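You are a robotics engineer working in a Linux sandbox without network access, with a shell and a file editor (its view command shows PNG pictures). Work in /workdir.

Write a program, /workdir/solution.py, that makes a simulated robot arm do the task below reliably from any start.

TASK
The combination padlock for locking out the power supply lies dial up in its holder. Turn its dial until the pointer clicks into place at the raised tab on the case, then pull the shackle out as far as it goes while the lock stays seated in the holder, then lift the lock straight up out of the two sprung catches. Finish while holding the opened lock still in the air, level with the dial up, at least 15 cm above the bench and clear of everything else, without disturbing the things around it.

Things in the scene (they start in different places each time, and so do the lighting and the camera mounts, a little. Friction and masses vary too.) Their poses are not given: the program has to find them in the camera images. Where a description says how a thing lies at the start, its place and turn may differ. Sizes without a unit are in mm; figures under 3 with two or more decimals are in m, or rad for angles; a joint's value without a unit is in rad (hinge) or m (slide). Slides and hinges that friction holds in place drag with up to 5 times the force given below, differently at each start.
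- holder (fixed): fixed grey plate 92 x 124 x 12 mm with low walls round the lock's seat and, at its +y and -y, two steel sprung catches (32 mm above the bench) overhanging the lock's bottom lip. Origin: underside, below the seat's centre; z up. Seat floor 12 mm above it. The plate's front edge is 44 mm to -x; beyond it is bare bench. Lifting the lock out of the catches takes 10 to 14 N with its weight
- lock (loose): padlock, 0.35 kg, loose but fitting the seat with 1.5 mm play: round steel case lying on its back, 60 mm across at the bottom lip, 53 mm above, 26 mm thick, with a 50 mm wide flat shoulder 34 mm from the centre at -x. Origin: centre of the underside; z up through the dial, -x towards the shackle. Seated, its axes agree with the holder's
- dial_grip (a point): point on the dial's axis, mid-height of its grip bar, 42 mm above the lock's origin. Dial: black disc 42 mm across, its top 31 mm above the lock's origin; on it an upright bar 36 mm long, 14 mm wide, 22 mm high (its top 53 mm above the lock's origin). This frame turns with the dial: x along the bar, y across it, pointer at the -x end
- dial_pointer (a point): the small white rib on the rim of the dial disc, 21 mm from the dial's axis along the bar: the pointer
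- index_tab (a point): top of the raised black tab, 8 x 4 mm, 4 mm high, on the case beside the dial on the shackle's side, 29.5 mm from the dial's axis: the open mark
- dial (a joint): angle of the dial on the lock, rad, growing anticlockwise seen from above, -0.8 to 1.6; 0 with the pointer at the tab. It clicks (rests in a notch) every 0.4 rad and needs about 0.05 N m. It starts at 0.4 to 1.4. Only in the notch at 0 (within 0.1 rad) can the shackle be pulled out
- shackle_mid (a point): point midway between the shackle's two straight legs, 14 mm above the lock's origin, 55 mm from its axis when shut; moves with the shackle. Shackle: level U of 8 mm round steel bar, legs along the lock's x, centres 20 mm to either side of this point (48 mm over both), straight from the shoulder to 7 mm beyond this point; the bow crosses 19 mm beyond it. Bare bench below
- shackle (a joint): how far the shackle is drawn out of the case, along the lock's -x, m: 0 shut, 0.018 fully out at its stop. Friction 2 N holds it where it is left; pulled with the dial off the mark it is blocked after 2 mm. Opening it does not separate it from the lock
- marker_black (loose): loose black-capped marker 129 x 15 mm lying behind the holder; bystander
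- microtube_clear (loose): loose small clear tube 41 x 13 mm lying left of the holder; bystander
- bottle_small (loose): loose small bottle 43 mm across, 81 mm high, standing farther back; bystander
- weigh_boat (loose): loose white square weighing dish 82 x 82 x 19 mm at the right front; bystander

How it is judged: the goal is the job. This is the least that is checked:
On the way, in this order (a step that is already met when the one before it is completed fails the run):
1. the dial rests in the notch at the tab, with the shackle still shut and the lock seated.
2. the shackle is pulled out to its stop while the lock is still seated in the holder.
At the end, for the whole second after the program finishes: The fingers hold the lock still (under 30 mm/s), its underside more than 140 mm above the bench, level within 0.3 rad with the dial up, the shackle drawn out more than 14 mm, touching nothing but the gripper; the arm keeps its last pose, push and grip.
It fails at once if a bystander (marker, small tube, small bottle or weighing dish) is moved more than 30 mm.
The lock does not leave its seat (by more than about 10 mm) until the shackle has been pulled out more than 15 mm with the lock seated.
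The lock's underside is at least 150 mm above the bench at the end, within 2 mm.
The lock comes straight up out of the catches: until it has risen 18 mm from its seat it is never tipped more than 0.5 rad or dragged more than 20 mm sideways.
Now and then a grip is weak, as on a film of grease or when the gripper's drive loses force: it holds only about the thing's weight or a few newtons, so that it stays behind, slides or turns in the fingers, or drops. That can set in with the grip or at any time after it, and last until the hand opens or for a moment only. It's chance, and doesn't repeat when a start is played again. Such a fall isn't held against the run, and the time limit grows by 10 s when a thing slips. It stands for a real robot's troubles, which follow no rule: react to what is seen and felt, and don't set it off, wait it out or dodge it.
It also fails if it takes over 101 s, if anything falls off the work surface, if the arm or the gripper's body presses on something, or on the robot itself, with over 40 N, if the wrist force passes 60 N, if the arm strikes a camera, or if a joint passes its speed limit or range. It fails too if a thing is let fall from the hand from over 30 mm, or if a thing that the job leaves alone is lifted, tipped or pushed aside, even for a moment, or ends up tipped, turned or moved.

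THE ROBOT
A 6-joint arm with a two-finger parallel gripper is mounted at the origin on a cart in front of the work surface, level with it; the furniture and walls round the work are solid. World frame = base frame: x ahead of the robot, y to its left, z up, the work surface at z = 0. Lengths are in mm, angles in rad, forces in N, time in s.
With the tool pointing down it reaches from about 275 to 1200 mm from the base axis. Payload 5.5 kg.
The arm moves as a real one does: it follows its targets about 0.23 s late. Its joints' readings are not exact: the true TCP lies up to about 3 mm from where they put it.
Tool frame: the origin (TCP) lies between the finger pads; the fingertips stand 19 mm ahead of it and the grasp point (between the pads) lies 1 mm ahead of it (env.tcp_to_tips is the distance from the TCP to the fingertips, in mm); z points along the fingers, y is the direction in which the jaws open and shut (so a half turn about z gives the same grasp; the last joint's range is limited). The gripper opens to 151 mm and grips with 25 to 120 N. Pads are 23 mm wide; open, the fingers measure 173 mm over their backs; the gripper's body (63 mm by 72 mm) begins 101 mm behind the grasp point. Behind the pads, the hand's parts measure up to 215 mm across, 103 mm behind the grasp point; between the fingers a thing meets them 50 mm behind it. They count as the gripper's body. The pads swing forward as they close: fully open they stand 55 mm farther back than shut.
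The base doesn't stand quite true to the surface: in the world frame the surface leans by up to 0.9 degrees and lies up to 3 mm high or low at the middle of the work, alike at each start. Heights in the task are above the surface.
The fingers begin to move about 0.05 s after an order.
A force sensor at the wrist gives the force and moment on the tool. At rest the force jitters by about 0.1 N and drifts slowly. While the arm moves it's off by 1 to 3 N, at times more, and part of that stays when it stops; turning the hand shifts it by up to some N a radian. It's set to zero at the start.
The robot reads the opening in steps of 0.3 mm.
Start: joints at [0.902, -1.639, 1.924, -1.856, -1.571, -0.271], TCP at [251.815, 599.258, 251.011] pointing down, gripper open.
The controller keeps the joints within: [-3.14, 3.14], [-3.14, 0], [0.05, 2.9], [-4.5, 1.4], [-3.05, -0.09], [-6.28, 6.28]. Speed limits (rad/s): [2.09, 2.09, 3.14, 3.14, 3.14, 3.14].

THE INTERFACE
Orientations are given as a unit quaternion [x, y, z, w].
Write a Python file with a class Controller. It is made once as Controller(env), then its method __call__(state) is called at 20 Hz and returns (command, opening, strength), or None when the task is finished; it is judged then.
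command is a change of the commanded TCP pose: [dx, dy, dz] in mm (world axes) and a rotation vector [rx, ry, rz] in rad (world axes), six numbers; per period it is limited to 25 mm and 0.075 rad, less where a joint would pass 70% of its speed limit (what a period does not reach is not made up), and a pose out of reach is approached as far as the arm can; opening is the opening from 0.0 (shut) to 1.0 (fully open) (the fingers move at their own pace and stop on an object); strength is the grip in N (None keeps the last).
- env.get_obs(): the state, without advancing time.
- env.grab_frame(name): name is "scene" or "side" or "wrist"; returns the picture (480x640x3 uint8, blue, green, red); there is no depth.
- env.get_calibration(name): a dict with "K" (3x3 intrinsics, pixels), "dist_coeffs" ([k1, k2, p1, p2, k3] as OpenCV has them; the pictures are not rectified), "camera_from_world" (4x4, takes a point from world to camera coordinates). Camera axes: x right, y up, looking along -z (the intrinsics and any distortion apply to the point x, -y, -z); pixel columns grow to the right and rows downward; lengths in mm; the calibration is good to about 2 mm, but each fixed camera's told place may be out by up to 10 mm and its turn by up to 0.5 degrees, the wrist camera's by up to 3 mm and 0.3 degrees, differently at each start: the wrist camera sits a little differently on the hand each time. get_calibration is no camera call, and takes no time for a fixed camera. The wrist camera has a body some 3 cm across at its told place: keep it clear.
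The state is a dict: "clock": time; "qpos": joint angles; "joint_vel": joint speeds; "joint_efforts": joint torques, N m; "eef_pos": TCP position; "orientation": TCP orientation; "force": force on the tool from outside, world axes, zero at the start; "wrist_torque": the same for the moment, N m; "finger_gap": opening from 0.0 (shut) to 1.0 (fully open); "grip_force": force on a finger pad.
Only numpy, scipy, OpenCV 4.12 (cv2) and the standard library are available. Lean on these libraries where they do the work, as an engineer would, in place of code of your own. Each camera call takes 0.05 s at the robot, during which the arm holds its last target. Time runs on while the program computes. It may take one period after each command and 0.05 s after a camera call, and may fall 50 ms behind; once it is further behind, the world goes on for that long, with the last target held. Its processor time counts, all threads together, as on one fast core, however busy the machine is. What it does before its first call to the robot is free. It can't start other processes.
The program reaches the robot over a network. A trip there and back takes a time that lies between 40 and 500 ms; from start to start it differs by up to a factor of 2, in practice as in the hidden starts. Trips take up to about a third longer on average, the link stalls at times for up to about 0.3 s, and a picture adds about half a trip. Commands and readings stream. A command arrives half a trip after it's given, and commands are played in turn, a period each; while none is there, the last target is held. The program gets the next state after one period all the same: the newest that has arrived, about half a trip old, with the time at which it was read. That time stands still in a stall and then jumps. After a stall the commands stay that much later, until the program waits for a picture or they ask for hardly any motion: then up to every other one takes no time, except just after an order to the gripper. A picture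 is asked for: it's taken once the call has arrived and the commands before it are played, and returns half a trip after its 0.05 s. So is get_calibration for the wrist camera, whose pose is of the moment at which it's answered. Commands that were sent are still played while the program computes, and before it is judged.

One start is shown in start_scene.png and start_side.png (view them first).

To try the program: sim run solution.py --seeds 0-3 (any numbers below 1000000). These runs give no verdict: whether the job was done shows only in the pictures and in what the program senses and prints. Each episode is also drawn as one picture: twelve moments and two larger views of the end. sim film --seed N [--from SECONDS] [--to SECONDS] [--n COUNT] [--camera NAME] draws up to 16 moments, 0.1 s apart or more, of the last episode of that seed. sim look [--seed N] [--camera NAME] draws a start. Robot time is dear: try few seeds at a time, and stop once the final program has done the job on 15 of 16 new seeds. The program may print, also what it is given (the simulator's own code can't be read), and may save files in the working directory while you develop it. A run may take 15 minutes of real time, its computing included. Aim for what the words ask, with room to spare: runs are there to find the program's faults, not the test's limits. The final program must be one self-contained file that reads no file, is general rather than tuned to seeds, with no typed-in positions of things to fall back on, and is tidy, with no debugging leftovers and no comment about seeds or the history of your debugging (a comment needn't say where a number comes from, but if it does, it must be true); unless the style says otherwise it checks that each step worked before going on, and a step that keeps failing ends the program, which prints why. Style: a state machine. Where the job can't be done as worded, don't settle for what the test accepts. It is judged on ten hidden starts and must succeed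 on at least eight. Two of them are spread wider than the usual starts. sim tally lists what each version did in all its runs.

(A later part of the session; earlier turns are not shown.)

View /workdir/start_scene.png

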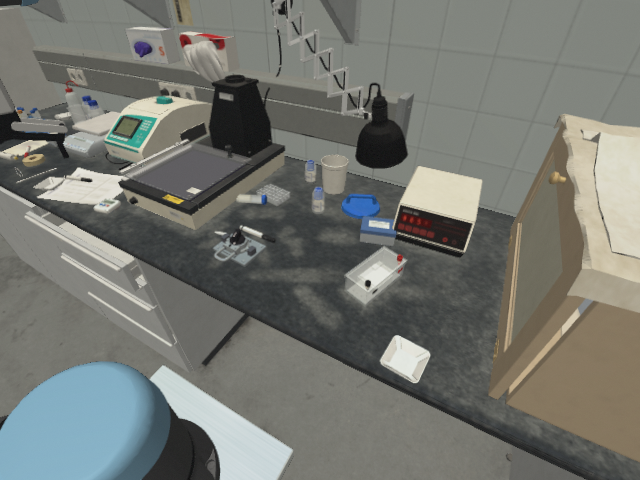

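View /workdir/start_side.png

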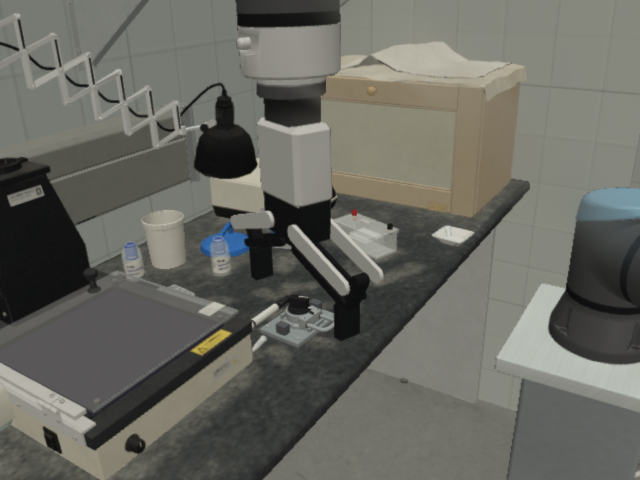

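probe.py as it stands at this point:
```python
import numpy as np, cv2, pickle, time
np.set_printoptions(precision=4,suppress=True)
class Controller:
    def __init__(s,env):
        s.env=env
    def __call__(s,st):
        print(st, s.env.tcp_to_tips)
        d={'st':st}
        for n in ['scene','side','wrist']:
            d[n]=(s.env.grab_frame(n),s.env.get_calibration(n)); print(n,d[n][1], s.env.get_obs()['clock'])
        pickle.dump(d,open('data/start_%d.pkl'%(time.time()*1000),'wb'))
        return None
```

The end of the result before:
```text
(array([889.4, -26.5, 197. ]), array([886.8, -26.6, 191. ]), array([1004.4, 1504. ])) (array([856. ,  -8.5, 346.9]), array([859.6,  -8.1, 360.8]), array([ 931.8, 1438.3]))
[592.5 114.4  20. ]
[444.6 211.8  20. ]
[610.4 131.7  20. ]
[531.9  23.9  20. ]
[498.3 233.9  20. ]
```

```bash
cd /workdir; cat > probe.py <<'E'
import numpy as np, cv2, pickle, time
from scipy.spatial.transform import Rotation as R
np.set_printoptions(precision=3,suppress=True)
def down(y): return R.from_euler('z',y)*R.from_euler('x',np.pi)
class Controller:
    def __init__(s,env):
        s.env=env; s.g=s.run(); s.op=1.
    def __call__(s,st):
        s.st=st
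        c=next(s.g,None)
        return None if c is None else (c,s.op,40)
    def move(s,p,yaw):
        dp=np.array(p)-s.p; dy=yaw-s.yaw
        n=int(max(np.linalg.norm(dp)/10,abs(dy)/.04,10))
        for w in np.diff((1-np.cos(np.linspace(0,np.pi,n+1)))/2): yield np.r_[dp*w,0,0,dy*w]
        s.p=np.array(p,float);s.yaw=yaw
        for i in range(25): yield np.zeros(6)
    def snap(s,names=['wrist']):
        d={'st':s.st}
        for n in names: d[n]=(s.env.grab_frame(n),s.env.get_calibration(n))
        print(s.st['clock'],s.st['eef_pos'],s.st['qpos'],s.st['force'],s.st['finger_gap'])
        s.d.append(d)
    def run(s):
        s.d=[];s.p=s.st['eef_pos'].copy();m=R.from_quat(s.st['orientation']).as_matrix();s.yaw=np.arctan2(m[1,0],m[0,0])
        yield from s.move([600,110,220],np.pi); s.snap(['wrist','scene','side'])
        yield from s.move([620,110,80],np.pi); s.snap()
        yield from s.move([615,120,50],np.pi); s.snap(['wrist','side'])
        yield from s.move([615,120,90],np.pi+1.2); s.snap()
        s.op=.3
        yield from s.move([615,120,90],np.pi); s.snap(['wrist','side'])
        s.op=0
        for i in range(25):
            yield np.zeros(6); print(round(s.st['clock'],3),round(s.st['finger_gap']*151,1),s.st['grip_force'],end=' | ')
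        s.snap(['wrist','side'])
        pickle.dump(s.d,open('data/p0.pkl','wb'))
E
sim run probe.py --seeds 0; python3 -c "
import pickle,cv2,numpy as np
d=pickle.load(open('data/p0.pkl','rb'));I=[x['wrist'][0] for x in d]
cv2.imwrite('m.png',np.vstack([np.hstack(I[:2]),np.hstack(I[2:4]),np.hstack(I[4:])]))
cv2.imwrite('m2.png',cv2.resize(I[2][110:370,130:450],None,fx=4,fy=4,interpolation=cv2.INTER_CUBIC))"
```

View /workdir/m.png

View /workdir/m2.png

```text
seed 0: ran (24.97 s)
  peaks (forces smoothed over 0.04 s; joint_speed as a share of its limit): {'wrist_N': 1.69, 'joint_speed': 0.5}
  printed:
    4.0667 [600.001 110.01  220.003] [-0.108 -1.692  2.029 -1.908 -1.571 -3.249] [-0.95  -0.455  0.126] 1.0005039787798409
    8.2083 [619.999 110.001  80.02 ] [-0.104 -1.536  2.159 -2.193 -1.571 -3.246] [-0.675 -0.555  0.199] 1.0005039787798409
    10.9417 [615.004 120.003  50.005] [-0.089 -1.505  2.191 -2.257 -1.571 -3.23 ] [-0.669 -0.756  0.142] 1.0005039787798409
    15.2917 [615.002 120.003  90.004] [-0.089 -1.553  2.154 -2.172 -1.571 -4.43 ] [-0.299 -1.055 -0.166] 1.0005039787798409
    19.05 [614.998 120.009  89.999] [-0.089 -1.553  2.154 -2.172 -1.571 -3.23 ] [-0.614 -0.818  0.038] 0.2998143236074271
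    20.683 45.3 0.0 | 20.733 45.3 0.0 | 20.792 45.3 0.0 | 20.817 45.3 0.0 | 20.883 45.3 0.0 | 20.942 45.3 0.0 | 21.0 45.3 0.0 | 21.033 45.3 0.0 | 21.1 41.5 0.0 | 21.142 35.1 0.0 | 21.2 25.7 0.0 | 21.233 20.3 0.0 | 21.3 9.7 0.0 | 21.342 3.1 0.0 | 21.392 0.0 0.0 | 21.45 0.0 0.0 | 21.492 0.0 0.0 | 21.542 0.0 0.0 | 21.583 0.0 0.0 | 21.625 0.0 0.0 | 21.683 0.0 0.0 | 21.742 0.0 0.0 | 21.775 0.0 0.0 | 21.85 0.0 0.0 | 21.883 0.0 0.0 | 21.8833 [614.999 120.01   90.004] [-0.089 -1.553  2.154 -2.172 -1.571 -3.23 ] [-0.734 -0.699  0.135] 0.0
seed 0 drawn, picture: /workdir/pics/film_2_0.png
1 run
```

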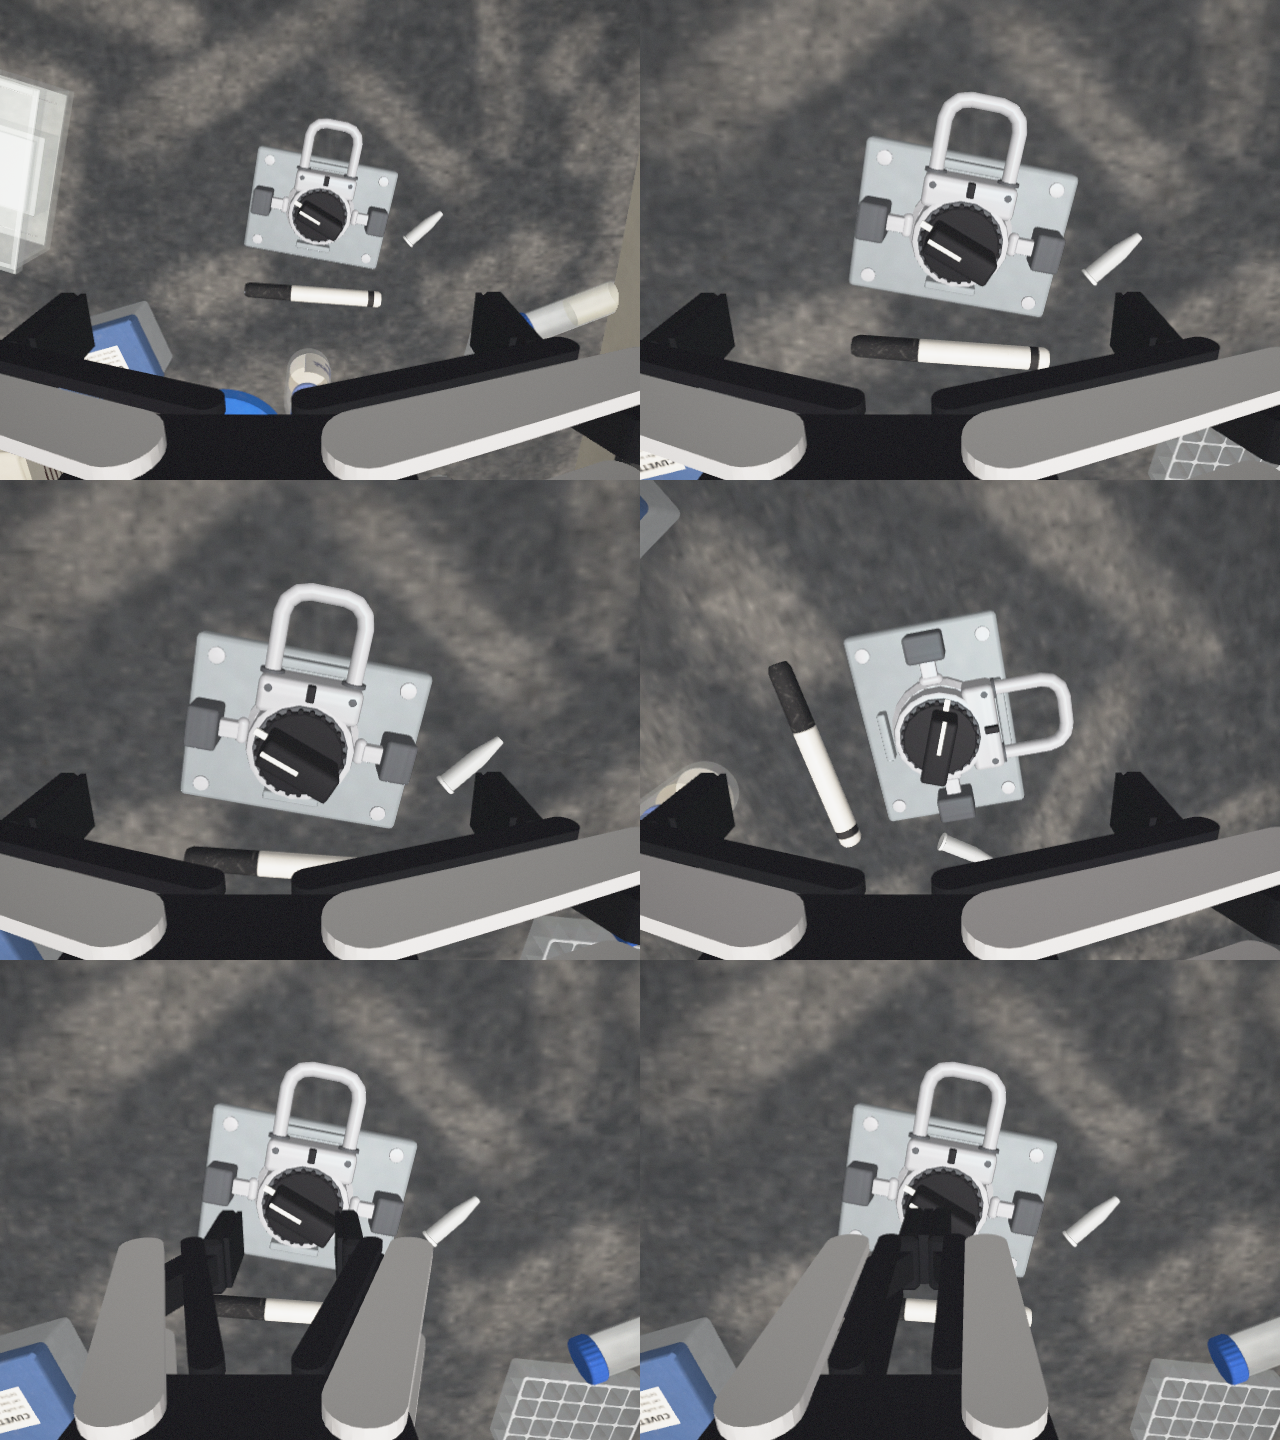

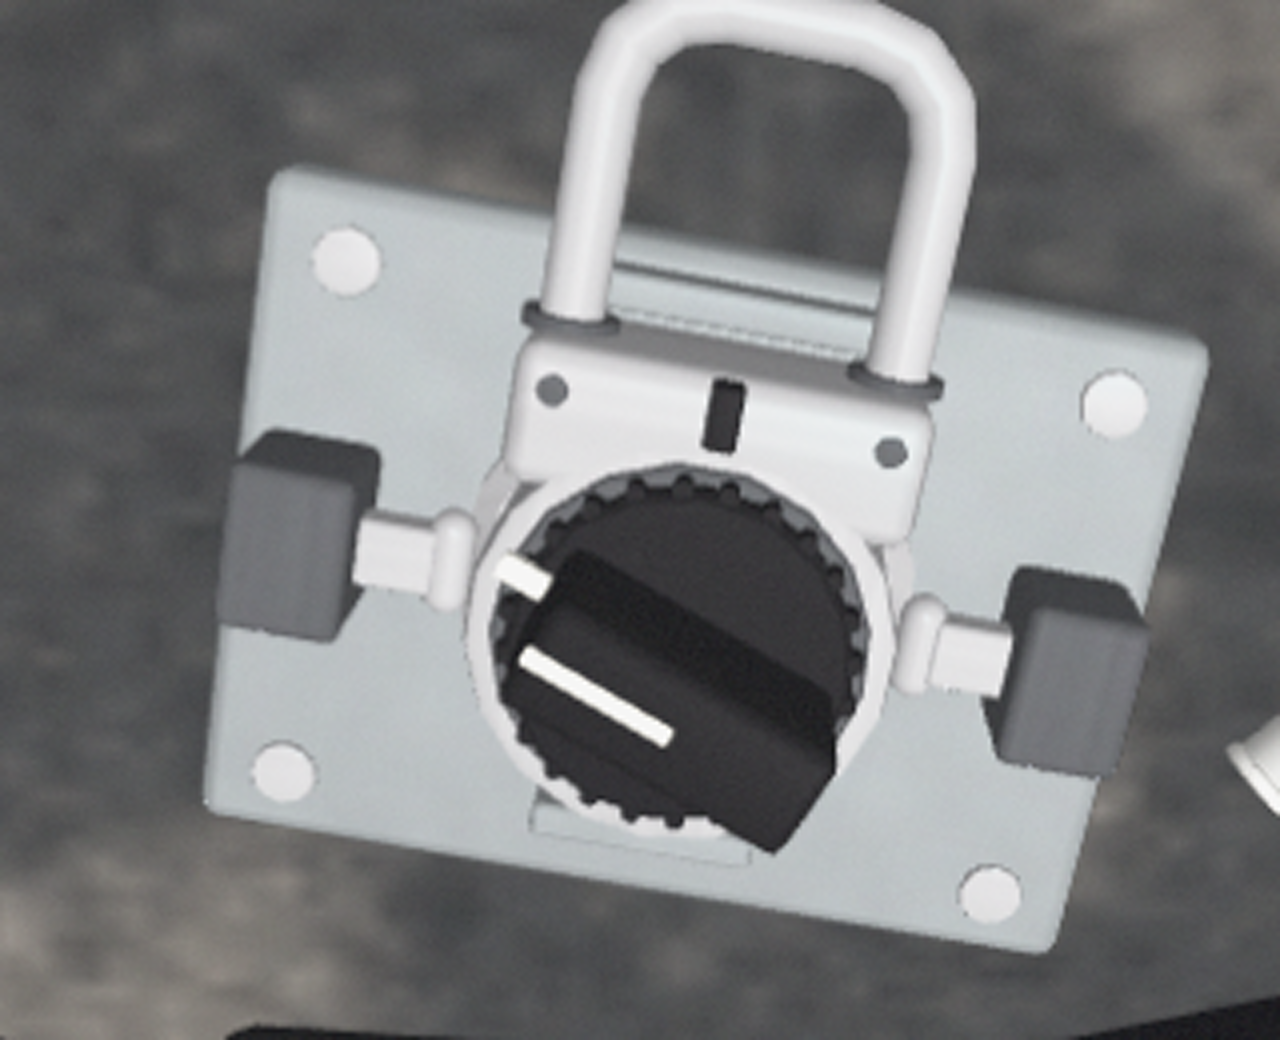

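```bash
cd /workdir; cat > g3.py <<'E'
import pickle,numpy as np,cv2
np.set_printoptions(precision=2,suppress=True)
D=pickle.load(open('data/p0.pkl','rb'))
def ray(c,uv):
    T=np.linalg.inv(c['camera_from_world']);x,y=cv2.undistortPoints(np.float64([[uv]]),c['K'],c['dist_coeffs']).ravel()
    v=T[:3,:3]@[x,-y,-1];return T[:3,3],v/np.linalg.norm(v)
def tri(a,b):
    (o,u),(p,v)=ray(D[2]['wrist'][1],(np.array(a)-1.5)/4+[130,110]),ray(D[3]['wrist'][1],np.array(b)-[640,480]);t=np.linalg.lstsq(np.c_[u,-v],p-o,rcond=None)[0];return o+t[0]*u,p+t[1]*v
S=[]
for a,b in[((346,261),(982,633)),((1114,405),(1009,787.5)),((283,773),(862,656)),((990,894),(899,806))]:
    print(tri(a,b));o,u=ray(D[2]['wrist'][1],(np.array(a)-1.5)/4+[130,110]);S.append(o+u*(13-o[2])/u[2])
S=np.array(S);print(S);ex=S[2]+S[3]-S[0]-S[1];ex/=np.linalg.norm(ex);ey=np.cross([0,0,1],ex);c0=S.mean(0)-2*ex;c0[2]=0;print(c0,ex)
o=[]
for z in[12,26,38,65]:
    im,c=D[2]['wrist'];M=c['camera_from_world']
    X,Y=np.meshgrid(np.arange(-85,55,.2),np.arange(-70,70,.2),indexing='ij')
    P=(c0+X.reshape(-1,1)*ex+Y.reshape(-1,1)*ey+[0,0,z])@M[:3,:3].T+M[:3,3];P*=[1,-1,-1]
    uv=cv2.projectPoints(P,np.zeros(3),np.zeros(3),c['K'],c['dist_coeffs'])[0].reshape(*X.shape,2).astype('f4')
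    r=cv2.remap(im,uv,None,cv2.INTER_CUBIC);r[25::50,::3]=(0,200,0);r[::3,::50]=(0,200,0);r[425]=r[:,350]=(0,0,255);o.append(r)
cv2.imwrite('m.png',np.vstack([np.hstack(o[:2]),np.hstack(o[2:])]))
cv2.imwrite('m2.png',np.hstack([cv2.resize(D[i]['side'][0][150:350,180:340],None,fx=4,fy=4,interpolation=cv2.INTER_CUBIC) for i in(4,5)]))
E
python3 g3.py
```

View /workdir/m.png

View /workdir/m2.png

```text
(array([571.95,  85.87,  24.99]), array([570.45,  85.17,  24.89]))
(array([588.99, 179.74,  29.31]), array([587.91, 179.09,  28.92]))
(array([640.  ,  72.93,  25.79]), array([638.96,  72.33,  25.47]))
(array([657.37, 167.33,  26.89]), array([657.08, 167.12,  26.7 ]))
[[573.96  83.2   13.  ]
 [593.01 182.82  13.  ]
 [645.96  69.35  13.  ]
 [664.93 169.17  13.  ]]
[617.5  126.51   0.  ] [ 0.98 -0.19 -0.  ]
```

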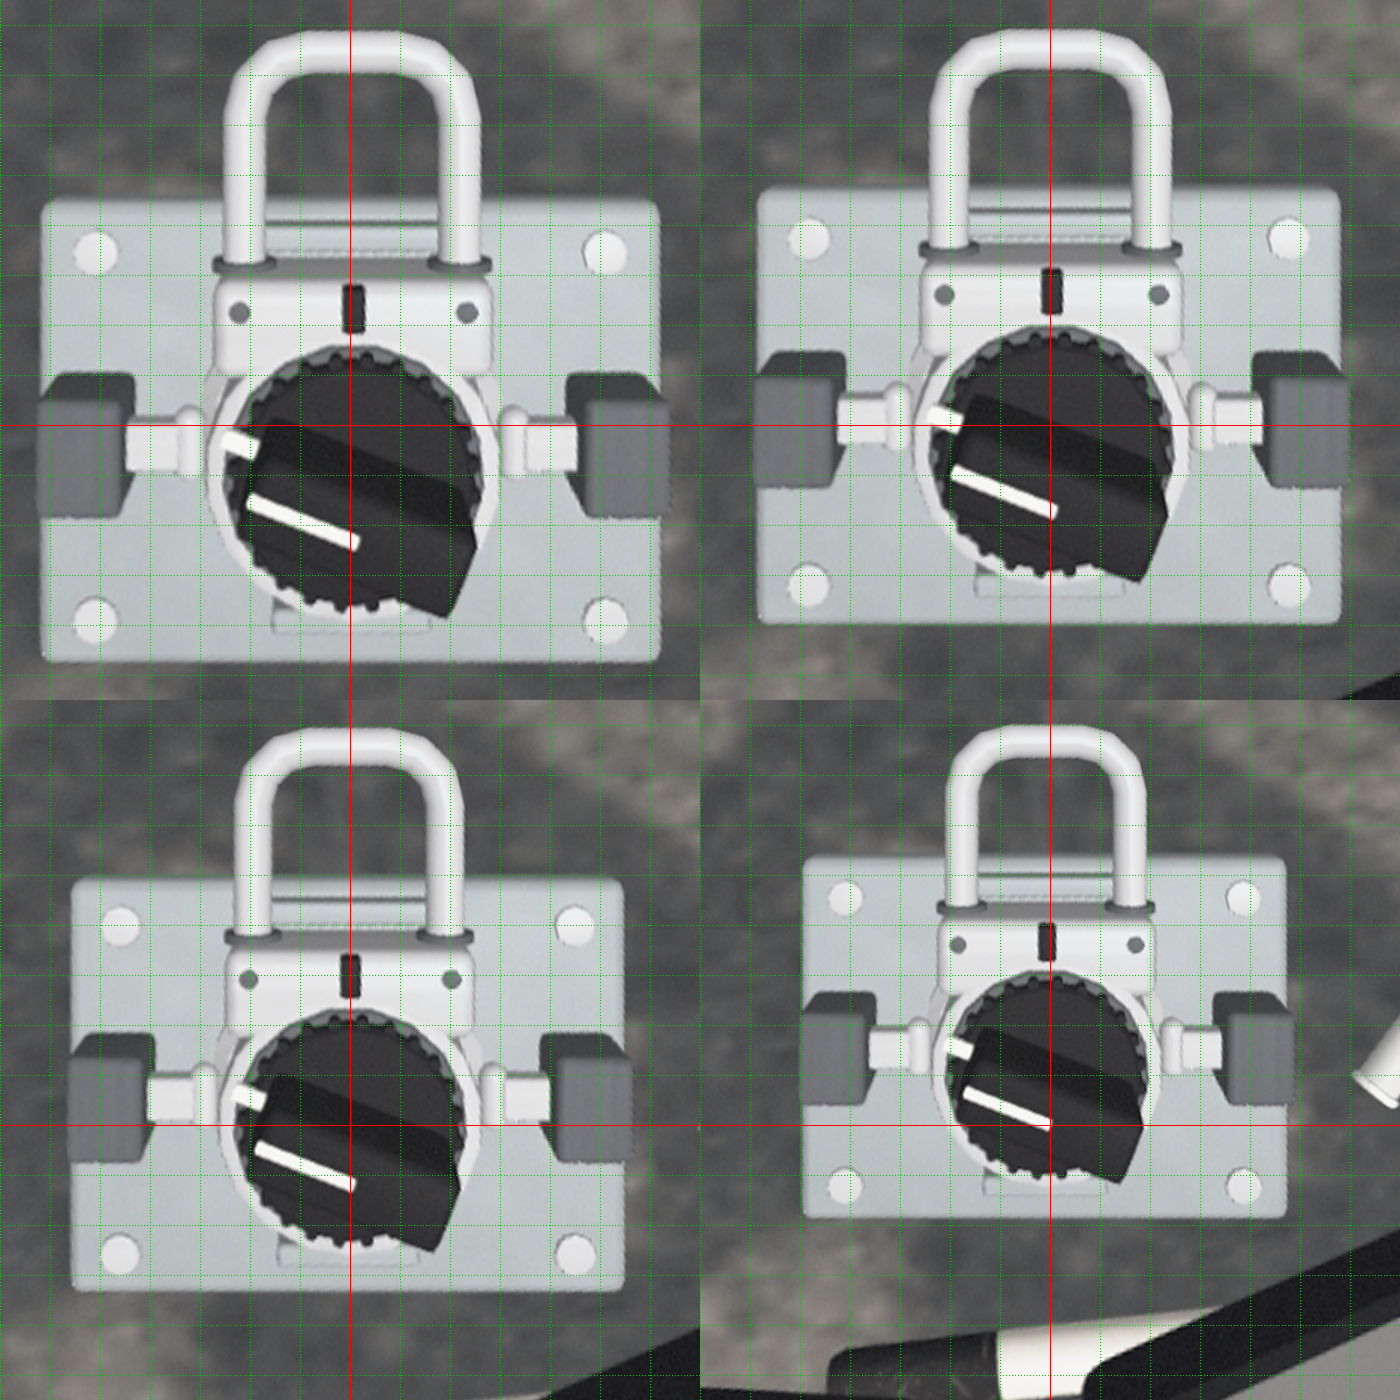

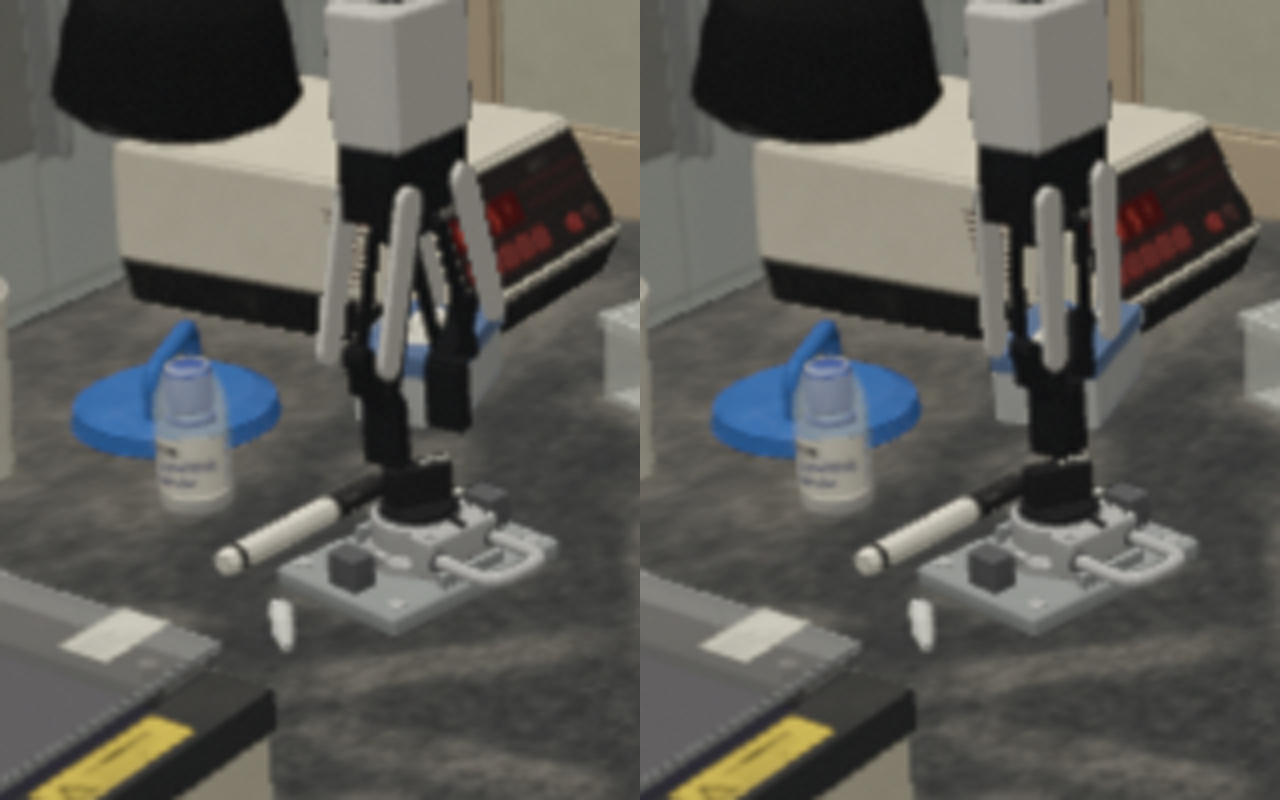

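```bash
cd /workdir; cat > vision.py <<'E'
"""Open the combination padlock and lift it out of its holder.

The scene camera finds the holder roughly. The wrist camera then measures the lock, its dial and
its shackle by fitting a model of their edges, before and after every action. Units: mm, rad, N, s.
"""
from typing import NamedTuple

import cv2
import numpy as np
from scipy.ndimage import gaussian_filter1d, map_coordinates
from scipy.optimize import least_squares
from scipy.spatial.transform import Rotation

UP = np.array([0.0, 0.0, 1.0])

# The lock, in its own frame.
SEAT_HEIGHT = 12.0
CASE_TOP, CASE_RADIUS, SHOULDER_X = 26.0, 26.5, -34.0
DISC_TOP, BAR_TOP, BAR_WIDTH = 31.0, 53.0, 14.0
SHACKLE_Z, SHACKLE_WIDTH, SHACKLE_TRAVEL, BOW_X = 14.0, 48.0, 18.0, -74.0


def wrap(angle):
    return (angle + np.pi) % (2 * np.pi) - np.pi


def about_z(angle):
    return Rotation.from_rotvec(angle * UP)


class Lock(NamedTuple):
    """Pose of the lock in the world, and its two joints."""
    x: float
    y: float
    z: float
    yaw: float
    tilt_x: float = 0.0
    tilt_y: float = 0.0
    dial: float = 0.0
    shackle: float = 0.0

    @property
    def origin(self):
        return np.array(self[:3])

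    @property
    def tilt(self):
        return np.hypot(self.tilt_x, self.tilt_y)

    @property
    def rotation(self):
        return Rotation.from_rotvec([self.tilt_x, self.tilt_y, 0]) * about_z(self.yaw)

    def to_world(self, points):
        return np.asarray(points, float) @ self.rotation.as_matrix().T + self.origin


class View:
    """An undistorted grey picture and the pinhole camera that took it."""

    def __init__(self, picture, calibration, world_from_camera):
        self.K = np.asarray(calibration["K"])
        grey = cv2.cvtColor(picture, cv2.COLOR_BGR2GRAY).astype(np.float32)
        self.grey = cv2.undistort(grey, self.K, np.asarray(calibration["dist_coeffs"]))
        self.axes = world_from_camera[:3, :3] * [1, -1, -1]
        self.eye = world_from_camera[:3, 3].copy()

    def project(self, points):
        pixels = (points - self.eye) @ self.axes @ self.K.T
        return pixels[..., :2] / pixels[..., 2:]

    def sees(self, point):
        pixel = self.project(point)
        ahead = (point - self.eye) @ self.axes[:, 2] > 0
        return ahead and np.all(pixel >= 0) and np.all(pixel < self.grey.shape[::-1])

    def sample(self, pixels):
        return map_coordinates(self.grey, [pixels[..., 1], pixels[..., 0]], order=1, mode="nearest")

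    def plan(self, corner, step, size):
        """The level plane through `corner` as a square map: columns along x, rows along y."""
        plane = np.column_stack([[step, 0, 0], [0, step, 0], corner - self.eye])
        return cv2.warpPerspective(self.grey, self.K @ self.axes.T @ plane, (size, size),
                                   flags=cv2.INTER_LINEAR | cv2.WARP_INVERSE_MAP,
                                   borderMode=cv2.BORDER_REPLICATE)


# ---------------------------------------------------------------- rough search by drawn templates

def box(x0, x1, y0, y1, z0, z1):
    return np.array([[x, y, z] for x in (x0, x1) for y in (y0, y1) for z in (z0, z1)], float)


def drum(radius, z0, z1):
    return np.array([[radius * np.cos(a), radius * np.sin(a), z]
                     for a in np.linspace(0, 2 * np.pi, 16, endpoint=False) for z in (z0, z1)])


def lock_solids(shackle):
    """The lock as convex solids with their grey levels, in drawing order."""
    bow = BOW_X - shackle
    low, high = SHACKLE_Z - 2, SHACKLE_Z + 2
    return [(box(bow + 3, SHOULDER_X, 16, 24, low, high), 215),
            (box(bow + 3, SHOULDER_X, -24, -16, low, high), 215),
            (box(bow - 4, bow + 4, -18, 18, low, high), 215),
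            (drum(CASE_RADIUS, 0, CASE_TOP), 200),
            (box(SHOULDER_X, -15, -25, 25, 0, CASE_TOP), 200),
            (box(-33.5, -25.5, -2, 2, CASE_TOP, CASE_TOP + 4), 45),
            (drum(22, CASE_TOP, DISC_TOP), 40),
            (drum(13, DISC_TOP, BAR_TOP), 40)]


HOLDER_SOLIDS = [(box(-44, 48, -62, 62, -4, 0), 175),
                 (box(-10, 10, 42, 58, 0, 20), 85),
                 (box(-10, 10, -58, -42, 0, 20), 85)] + lock_solids(0)


def match_solids(view, solids, centre, reach, yaws, step):
    """Best match of the solids, standing level within `reach` of `centre`: (score, Lock)."""
    half = int(105 / step)
    span = int(reach / step)
    plan = view.plan(centre - (half + span) * step * np.array([1, 1, 0]), step, 2 * (half + span) + 1)
    eye = view.eye - centre
    margin = np.ones((2 * int(9 / step) + 1,) * 2, np.uint8)
    matches = []
    for yaw in yaws:
        template = np.zeros((2 * half + 1,) * 2, np.uint8)
        turn = about_z(yaw).as_matrix()
        for points, grey in solids:
            rays = points @ turn.T - eye
            cells = (eye[:2] - rays[:, :2] * eye[2] / rays[:, 2:]) / step + half
            cv2.fillConvexPoly(template, cv2.convexHull(np.int32(cells * 16)), grey, shift=4)
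        mask = cv2.dilate(np.uint8(template > 0), margin)
        template[template == 0] = 80
        scores = cv2.matchTemplate(plan, cv2.GaussianBlur(np.float32(template), (0, 0), 0.8),
                                   cv2.TM_CCOEFF_NORMED, mask=mask)
        scores[~(np.abs(scores) <= 1)] = 0
        _, score, _, cell = cv2.minMaxLoc(scores)
        matches.append((score, Lock(*(centre[:2] + (np.array(cell) - span) * step), centre[2], yaw)))
    return max(matches)


def holder_candidates(view):
    """Places on the bench within the arm's reach that look like the holder, best first."""
    tiles = [np.array([x, y, SEAT_HEIGHT]) for x in range(400, 1000, 200) for y in range(-600, 601, 200)]
    matches = [match_solids(view, HOLDER_SOLIDS, tile, 105, np.arange(-1.6, 1.7, 0.2), 3.5)
               for tile in tiles if view.sees(tile)]
    return sorted(matches, reverse=True)


# ---------------------------------------------------------------- exact pose by fitting edges

CASE, DIAL, SHACKLE = range(3)


def lock_edges():
    """Points on the lock's edges, their normals (from bright to dark) and their parts."""
    rows = []

    def line(part, start, end, z, normal, count):
        rows.extend([*point, z, *normal, 0, part] for point in np.linspace(start, end, count))

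    def arc(part, centre, radius, z, angles, outwards):
        for ray in np.column_stack([np.cos(angles), np.sin(angles)]):
            rows.append([*(centre + radius * ray), z, *(outwards * ray), 0, part])

    def circle(count):
        return np.linspace(0, 2 * np.pi, count, endpoint=False)

    for side in (-1, 1):
        for face in (-1, 1):
            y = side * (20 + 4 * face)
            line(SHACKLE, (-46, y), (-61, y), SHACKLE_Z, (0, side * face), 10)              # legs
            arc(SHACKLE, (-62, 8 * side), 11.8 + 4 * face, SHACKLE_Z,
                side * np.linspace(1.8, 2.9, 5), face)                                      # bends
        line(SHACKLE, (BOW_X + 4 * side, -7), (BOW_X + 4 * side, 7), SHACKLE_Z, (side, 0), 9)
        line(CASE, (-32, 2 * side), (-27, 2 * side), CASE_TOP + 4, (0, -side), 5)           # tab
        arc(CASE, (-28.5, 20 * side), 1.9, CASE_TOP, circle(8), -1)                         # rivets
        line(DIAL, (-16, 1.3 * side), (-2, 1.3 * side), BAR_TOP, (0, side), 12)             # stripe
        line(DIAL, (-22, 1.7 * side), (-19.5, 1.7 * side), DISC_TOP + 1, (0, side), 3)      # pointer
    line(DIAL, (0, -0.5), (0, 0.5), BAR_TOP, (1, 0), 3)                                     # stripe's ends
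    line(DIAL, (-18, -0.5), (-18, 0.5), BAR_TOP, (-1, 0), 3)
    arc(CASE, (0, 0), 23.3, CASE_TOP + 1, circle(48), -1)                                   # dial's rim
    rows = np.array(rows)
    return rows[:, :3], rows[:, 3:6], rows[:, 6]


EDGE_POINTS, EDGE_NORMALS, EDGE_PARTS = lock_edges()


def place_edges(lock, points=EDGE_POINTS):
    points = points.copy()
    points[EDGE_PARTS == DIAL] = about_z(lock.dial).apply(points[EDGE_PARTS == DIAL])
    points[EDGE_PARTS == SHACKLE, 0] -= lock.shackle
    return lock.to_world(points)


def find_edges(view, lock, reach):
    """Look `reach` pixels to either side of each model edge: (pixels, normals, which were found)."""
    pixels = view.project(place_edges(lock))
    along = view.project(place_edges(lock, EDGE_POINTS + np.cross(UP, EDGE_NORMALS))) - pixels
    normals = along[:, ::-1] * [-1, 1] / np.linalg.norm(along, axis=1, keepdims=True)
    step = 0.125
    offsets = np.arange(-reach, reach + step, step)
    profiles = view.sample(pixels[:, None] + offsets[:, None] * normals[:, None])
    fall = -gaussian_filter1d(profiles, 0.6 / step, order=1, axis=1, mode="nearest") / step
    best = np.argmax(fall * (1 - 0.3 * (offsets / max(reach, 6)) ** 2), axis=1)
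    contrast = np.ptp(np.percentile(profiles, [10, 90]))
    found = (fall[np.arange(len(best)), best] > max(6, 0.08 * contrast)) & (np.abs(offsets[best]) < reach - 1)
    return pixels + offsets[best, None] * normals, normals, found


def edge_errors(view, points, edges):
    pixels, normals, found = edges
    return np.sum((view.project(points) - pixels) * normals, axis=1)[found]


def support(view, lock):
    """Share of the model's edges that the picture confirms, for the worst of the three parts."""
    found = find_edges(view, lock, 2.5)[2]
    return min(found[EDGE_PARTS == part].mean() for part in (CASE, DIAL, SHACKLE))


def read_joints(view, lock):
    """The lock with dial and shackle roughly set, from where the stripe and the bow show brightest."""
    def brightness(points):
        return view.sample(view.project(lock.to_world(points)))

    angles = np.arange(-0.9, 1.75, 0.05)
    stripe = np.array([[x, y, BAR_TOP] for x in range(-16, -5) for y in np.linspace(-3, 3, 9)])
    dial = angles[np.argmax([brightness(about_z(a).apply(stripe)).mean() for a in angles])]
    travels = np.arange(0, SHACKLE_TRAVEL + 1)
    bow = np.array([[BOW_X + x, y, SHACKLE_Z] for x in range(-4, 5) for y in range(-8, 9, 4)])
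    shackle = travels[np.argmax([brightness(bow - [t, 0, 0]).mean() for t in travels])]
    return lock._replace(dial=dial, shackle=shackle)


SEATED = ("x", "y", "yaw", "dial", "shackle")
LEVEL = SEATED + ("z",)
LOOSE = LEVEL + ("tilt_x", "tilt_y")


def fit_lock(view, lock, free, reaches=(10, 6, 4, 3)):
    """Adjust the `free` fields of the lock until its edges lie on those in the picture."""
    def with_values(values):
        return lock._replace(**dict(zip(free, values)))

    values = np.array([getattr(lock, name) for name in free])
    scale = np.array([10.0 if name in ("x", "y", "z", "shackle") else 0.2 for name in free])
    for reach in reaches:
        edges = find_edges(view, with_values(values), reach)

        def errors(change):
            return np.r_[edge_errors(view, place_edges(with_values(values + change * scale)), edges), change]

        values = values + scale * least_squares(errors, np.zeros(len(free)), loss="cauchy",
                                                f_scale=reach / 6, max_nfev=10, ftol=1e-3).x
    return with_values(values)


def fit_camera_offset(views, yaws, lock):
    """Fit the lock together with the wrist camera's sideways mounting error, from views at several
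    turns of the hand. The error is returned in world axes, for the hand at zero yaw."""
    def unpack(values):
        return lock._replace(**dict(zip(LEVEL, values))), np.r_[values[-2:], 0]

    edges = [find_edges(view, fit_lock(view, locate_near(view, lock), LEVEL), 3) for view in views]

    def errors(values):
        guess, offset = unpack(values)
        points = place_edges(guess)
        return np.concatenate([edge_errors(view, points - about_z(yaw).apply(offset), found)
                               for view, yaw, found in zip(views, yaws, edges)])

    start = [getattr(lock, name) for name in LEVEL] + [0, 0]
    return unpack(least_squares(errors, start, loss="soft_l1", f_scale=0.3, x_scale="jac", ftol=1e-5).x)


def locate_near(view, lock):
    """The lock moved to where its template matches best, close to where it was."""
    _, match = match_solids(view, lock_solids(lock.shackle), lock.origin, 15,
                            lock.yaw + np.linspace(-0.15, 0.15, 7), 1.0)
    return read_joints(view, match)
E
cat > t1.py <<'E'
from vision import *
import pickle,time
np.set_printoptions(precision=3,suppress=True,linewidth=160)
D=pickle.load(open('data/p0.pkl','rb'))
V=lambda d:View(d[0],d[1],np.linalg.inv(d[1]['camera_from_world']))
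t=time.process_time();c=holder_candidates(V(D[0]['scene']));print(time.process_time()-t)
for s,l in c[:4]:print(s,np.array(l))
t=time.process_time();s,l=match_solids(V(D[0]['wrist']),HOLDER_SOLIDS,c[0][1].origin,60,c[0][1].yaw+np.arange(-.4,.41,.05),1.5);print(s,np.array(l),time.process_time()-t)
o=[]
for d in D:
    T=np.eye(4);T[:3,:3]=Rotation.from_quat(d['st']['orientation']).as_matrix();T[:3,3]=d['st']['eef_pos']
    print((np.linalg.inv(T)@np.linalg.inv(d['wrist'][1]['camera_from_world']))[:3,3])
    v=V(d['wrist']);t=time.process_time();a=locate_near(v,l);b=fit_lock(v,a,LEVEL);e=fit_lock(v,b,LOOSE);print(np.array([a,b,e]),support(v,b),time.process_time()-t)
    px,n,f=find_edges(v,b,3);m=v.project(place_edges(b));c0=np.int32(m.mean(0))-110
    im=cv2.cvtColor(cv2.resize(v.grey[c0[1]:c0[1]+240,c0[0]:c0[0]+220],None,fx=4,fy=4,interpolation=cv2.INTER_CUBIC).clip(0,255).astype('u1'),8)
    for p,q,k in zip(m,px,f):
        cv2.circle(im,np.int32((p-c0)*4+2),1,(0,0,255),-1)
        if k:cv2.circle(im,np.int32((q-c0)*4+2),1,(0,255,0),-1)
    o.append(im)
cv2.imwrite('m.png',np.hstack(o[2:4]))
print(fit_camera_offset([V(D[i]['wrist']) for i in(1,2,3)],[np.pi,np.pi,np.pi+1.2],l))
E
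python3 t1.py
```

View /workdir/m.png

```text
1.033539508
0.752343475818634 [617.5 126.5  12.   -0.2   0.    0.    0.    0. ]
0.7228869199752808 [554.5 484.   12.   -0.    0.    0.    0.    0. ]
0.6306819319725037 [828.  305.   12.   -0.2   0.    0.    0.    0. ]
0.6125040650367737 [828.  312.5  12.   -0.    0.    0.    0.    0. ]
0.8817155361175537 [617.5 125.   12.   -0.2   0.    0.    0.    0. ] 0.11302880299999996
[  81.677   17.061 -204.799]
[[617.5   126.     12.     -0.2     0.      0.      1.1     1.   ]
 [617.844 125.568   9.809  -0.191   0.      0.      1.212   0.853]
 [617.747 126.028   9.717  -0.187   0.014   0.002   1.204   0.764]] 0.9594594594594594 0.08295772199999973
[  81.676   17.071 -204.782]
[[616.5   127.     12.     -0.2     0.      0.      1.2     0.   ]
 [616.686 126.417  13.279  -0.19    0.      0.      1.204   0.558]
 [616.825 127.059  13.06   -0.183   0.016  -0.003   1.199   0.587]] 0.9054054054054054 0.08235227500000031
[  81.681   17.069 -204.796]
[[616.5   127.     12.     -0.2     0.      0.      1.3     0.   ]
 [616.517 126.521  13.776  -0.191   0.      0.      1.21    0.377]
 [616.316 126.872  12.489  -0.188   0.01    0.015   1.205   0.359]] 0.8783783783783784 0.08810504400000019
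[  81.678   17.064 -204.798]
[[612.5   130.     12.     -0.2     0.      0.      1.15    0.   ]
 [613.326 129.89   12.655  -0.194   0.      0.      1.206   0.404]
 [614.147 131.161  11.337  -0.19    0.032  -0.022   1.204   1.178]] 0.8648648648648649 0.08579340299999982
[  81.675   17.068 -204.803]
[[616.5   126.     12.     -0.2     0.      0.      1.15    0.   ]
 [616.765 126.424  13.524  -0.189   0.      0.      1.204   0.469]
 [616.836 127.084  13.562  -0.181   0.018  -0.003   1.199   0.427]] 0.8783783783783784 0.08076706099999997
[  81.674   17.062 -204.799]
[[616.5   127.     12.     -0.2     0.      0.      1.1     0.   ]
 [616.768 126.17   13.381  -0.194   0.      0.      1.202   0.517]
 [617.052 126.693  13.989  -0.186   0.01   -0.013   1.202   0.534]] 0.3333333333333333 0.0838347530000001
(Lock(x=np.float64(612.5361757090349), y=np.float64(125.70249052987441), z=np.float64(13.34473360485517), yaw=np.float64(-0.1915401122954316), tilt_x=0.0, tilt_y=0.0, dial=np.float64(1.207654257576207), shackle=np.float64(0.4359643490547287)), array([4.099, 0.753, 0.   ]))
```

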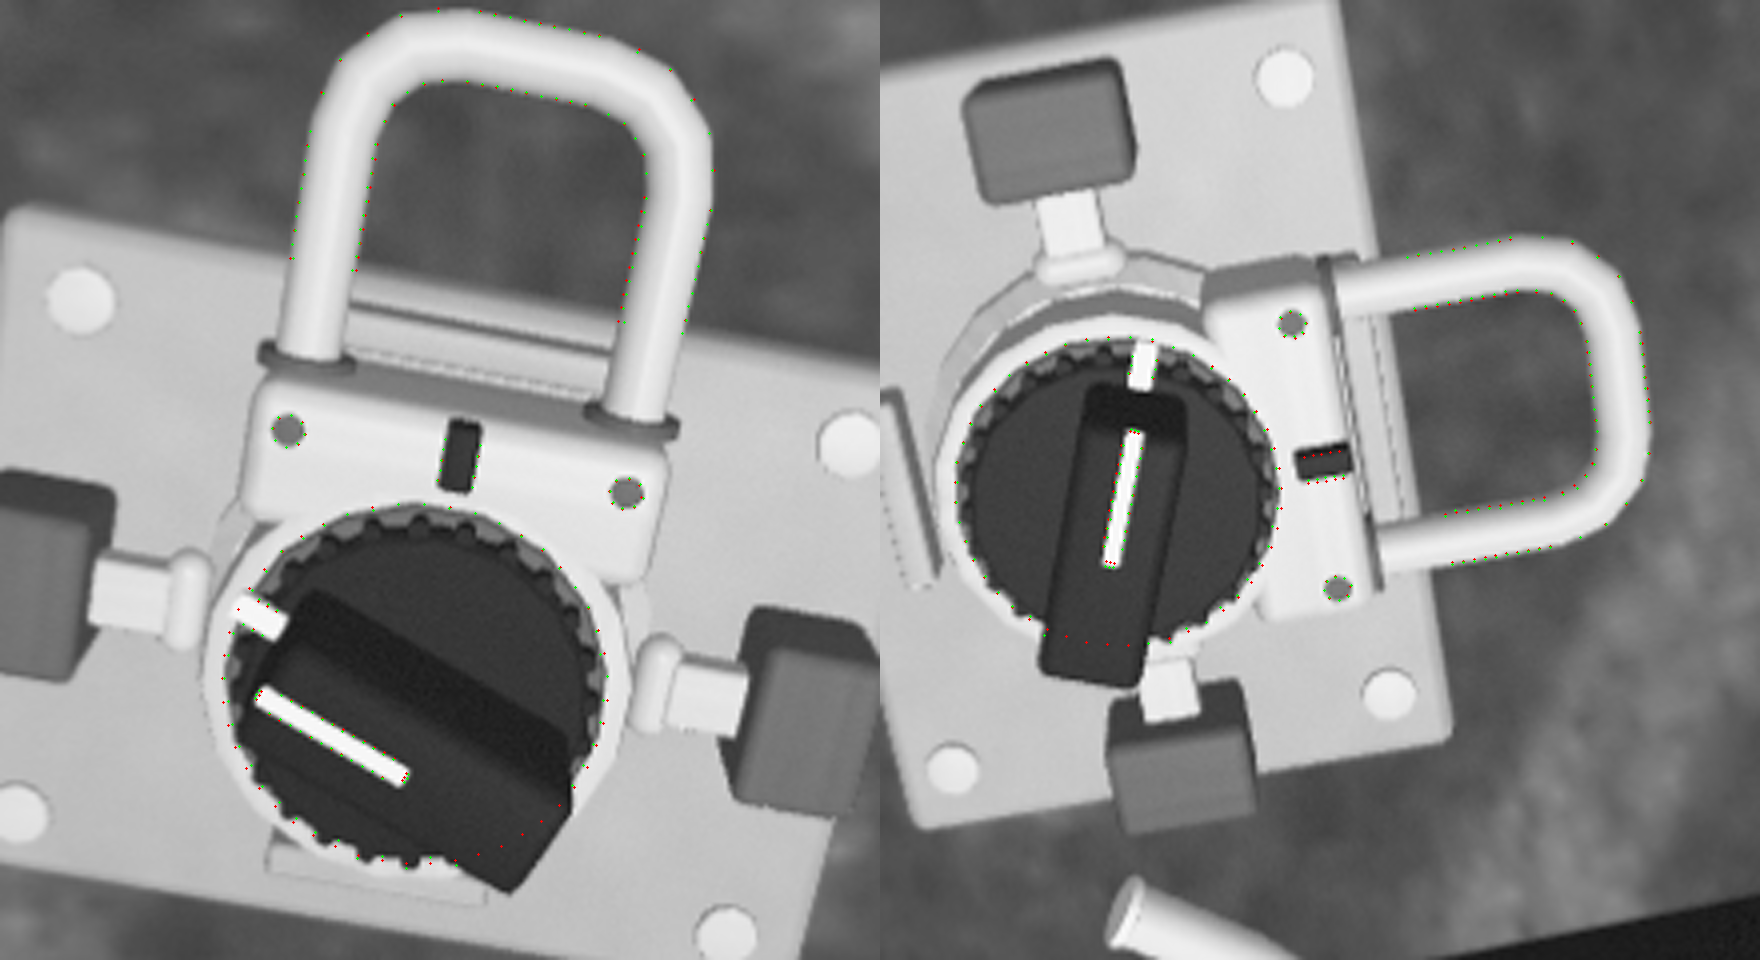

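```bash
cd /workdir; for s in $(seq 0 23); do p=$(sim look --seed $s --camera scene | cut -d' ' -f2); cp $p data/scene_$s.png; done
python3 - <<'E'
s=open('vision.py').read()
s=s.replace('''    eye = view.eye - centre
''','''    plan = detail(plan, step)
    eye = view.eye - centre
''').replace('''        scores = cv2.matchTemplate(plan, cv2.GaussianBlur(np.float32(template), (0, 0), 0.8),
                                   cv2.TM_CCOEFF_NORMED, mask=mask)
''','''        template = detail(cv2.GaussianBlur(np.float32(template), (0, 0), 0.6), step)
        scores = cv2.matchTemplate(plan, template, cv2.TM_CCOEFF_NORMED, mask=mask)
''').replace('''def match_solids(''','''SIG = 12
def detail(plan, step):
    """A map of `step` mm per cell without its broad patches of light and dark."""
    return plan - cv2.GaussianBlur(plan, (0, 0), SIG / step)


def match_solids(''')
# draw templates finer than the map
s=s.replace("template = np.zeros((2 * half + 1,) * 2, np.uint8)","template = np.zeros((fine * size,) * 2, np.uint8)")
s=s.replace("    span = int(reach / step)\n","    span = int(reach / step)\n    size, fine = 2 * half + 1, int(np.ceil(step))\n").replace("2 * (half + span) + 1)","size + 2 * span)")
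s=s.replace("np.int32(cells * 16)","np.int32(((cells + 0.5) * fine - 0.5) * 16)")
s=s.replace("np.uint8(template > 0), margin","cv2.resize(np.uint8(template > 0), (size, size)), margin")
s=s.replace("template = detail(cv2.GaussianBlur(np.float32(template), (0, 0), 0.6), step)","template = cv2.resize(np.float32(template), (size, size), interpolation=cv2.INTER_AREA)\n        template = detail(cv2.GaussianBlur(template, (0, 0), 0.6), step)")
open('vision.py','w').write(s)
E
cat > t2.py <<'E'
import vision,pickle,time
from vision import *
c=pickle.load(open('data/p0.pkl','rb'))[0]['scene'][1]
for s in range(24):
  v=View(cv2.imread('data/scene_%d.png'%s),c,np.linalg.inv(c['camera_from_world']))
  for vision.SIG in(6,12,25):
    C=holder_candidates(v);b=C[0];n=[k for k in C if np.linalg.norm(k[1].origin-b[1].origin)>50][0]
    print('%.2f (%4.0f %4.0f %4.1f) %.2f'%(b[0],b[1].x,b[1].y,b[1].yaw,n[0]),end='   |  ')
  print(s)
E
python3 t2.py
```

```text
0.60 ( 618  126 -0.2) 0.36   |  0.69 ( 618  126 -0.2) 0.46   |  0.74 ( 618  126 -0.2) 0.54   |  0
0.49 ( 449  210  0.6) 0.34   |  0.60 ( 449  210  0.6) 0.43   |  0.68 ( 449  210  0.6) 0.54   |  1
0.56 ( 624  144 -0.0) 0.34   |  0.63 ( 624  144 -0.0) 0.44   |  0.69 ( 624  144 -0.0) 0.52   |  2
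0.48 ( 534   35 -0.4) 0.31   |  0.60 ( 534   35 -0.4) 0.42   |  0.68 ( 534   35 -0.4) 0.51   |  3
0.56 ( 544   66 -0.4) 0.32   |  0.65 ( 548   66 -0.4) 0.43   |  0.73 ( 544   66 -0.4) 0.52   |  4
0.43 ( 421  137 -0.2) 0.31   |  0.54 ( 421  137 -0.2) 0.40   |  0.64 ( 421  137 -0.2) 0.48   |  5
0.61 ( 438   63 -0.0) 0.34   |  0.69 ( 438   63 -0.0) 0.44   |  0.75 ( 438   63 -0.0) 0.54   |  6
0.41 ( 548  179 -0.2) 0.30   |  0.50 ( 548  179 -0.2) 0.40   |  0.59 ( 548  179 -0.2) 0.50   |  7
0.31 ( 516  446  0.8) 0.30   |  0.47 ( 526  172  0.2) 0.42   |  0.55 ( 526  172  0.2) 0.52   |  8
0.52 ( 596   88  0.4) 0.32   |  0.62 ( 596   88  0.4) 0.42   |  0.68 ( 596   88  0.4) 0.52   |  9
0.49 ( 540  120 -0.6) 0.35   |  0.62 ( 540  120 -0.6) 0.41   |  0.70 ( 540  120 -0.6) 0.54   |  10
0.47 ( 590   10 -0.6) 0.32   |  0.60 ( 590   10 -0.6) 0.41   |  0.69 ( 590   10 -0.6) 0.51   |  11
0.52 ( 502  123 -0.2) 0.33   |  0.63 ( 506  123 -0.2) 0.43   |  0.71 ( 506  123 -0.2) 0.51   |  12
0.62 ( 600   88 -0.2) 0.33   |  0.69 ( 600   88 -0.2) 0.40   |  0.76 ( 600   88 -0.2) 0.49   |  13
0.34 ( 474  158  0.6) 0.32   |  0.50 ( 474  154  0.6) 0.39   |  0.61 ( 474  154  0.6) 0.51   |  14
0.55 ( 502  252 -0.4) 0.31   |  0.63 ( 502  252 -0.4) 0.42   |  0.71 ( 495  252 -0.4) 0.52   |  15
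0.40 ( 593  123 -0.6) 0.32   |  0.56 ( 593  123 -0.6) 0.42   |  0.64 ( 593  123 -0.6) 0.51   |  16
0.49 ( 607   63 -0.4) 0.32   |  0.60 ( 607   60 -0.4) 0.42   |  0.71 ( 607   60 -0.4) 0.52   |  17
0.34 ( 435  702  1.0) 0.32   |  0.48 ( 537  134 -0.4) 0.43   |  0.60 ( 534  134 -0.4) 0.51   |  18
0.46 ( 505  200 -0.4) 0.30   |  0.59 ( 505  200 -0.4) 0.41   |  0.70 ( 502  200 -0.4) 0.53   |  19
0.59 ( 484   56 -0.0) 0.35   |  0.67 ( 484   56 -0.0) 0.38   |  0.70 ( 484   56 -0.0) 0.51   |  20
0.42 ( 558   49 -0.2) 0.32   |  0.52 ( 554   49 -0.2) 0.43   |  0.61 ( 554   46 -0.4) 0.52   |  21
0.49 ( 590   84  0.2) 0.31   |  0.60 ( 590   84  0.2) 0.42   |  0.64 ( 590   84  0.2) 0.53   |  22
0.59 ( 628  204 -0.0) 0.34   |  0.65 ( 628  204 -0.0) 0.44   |  0.68 ( 628  204 -0.0) 0.52   |  23
```

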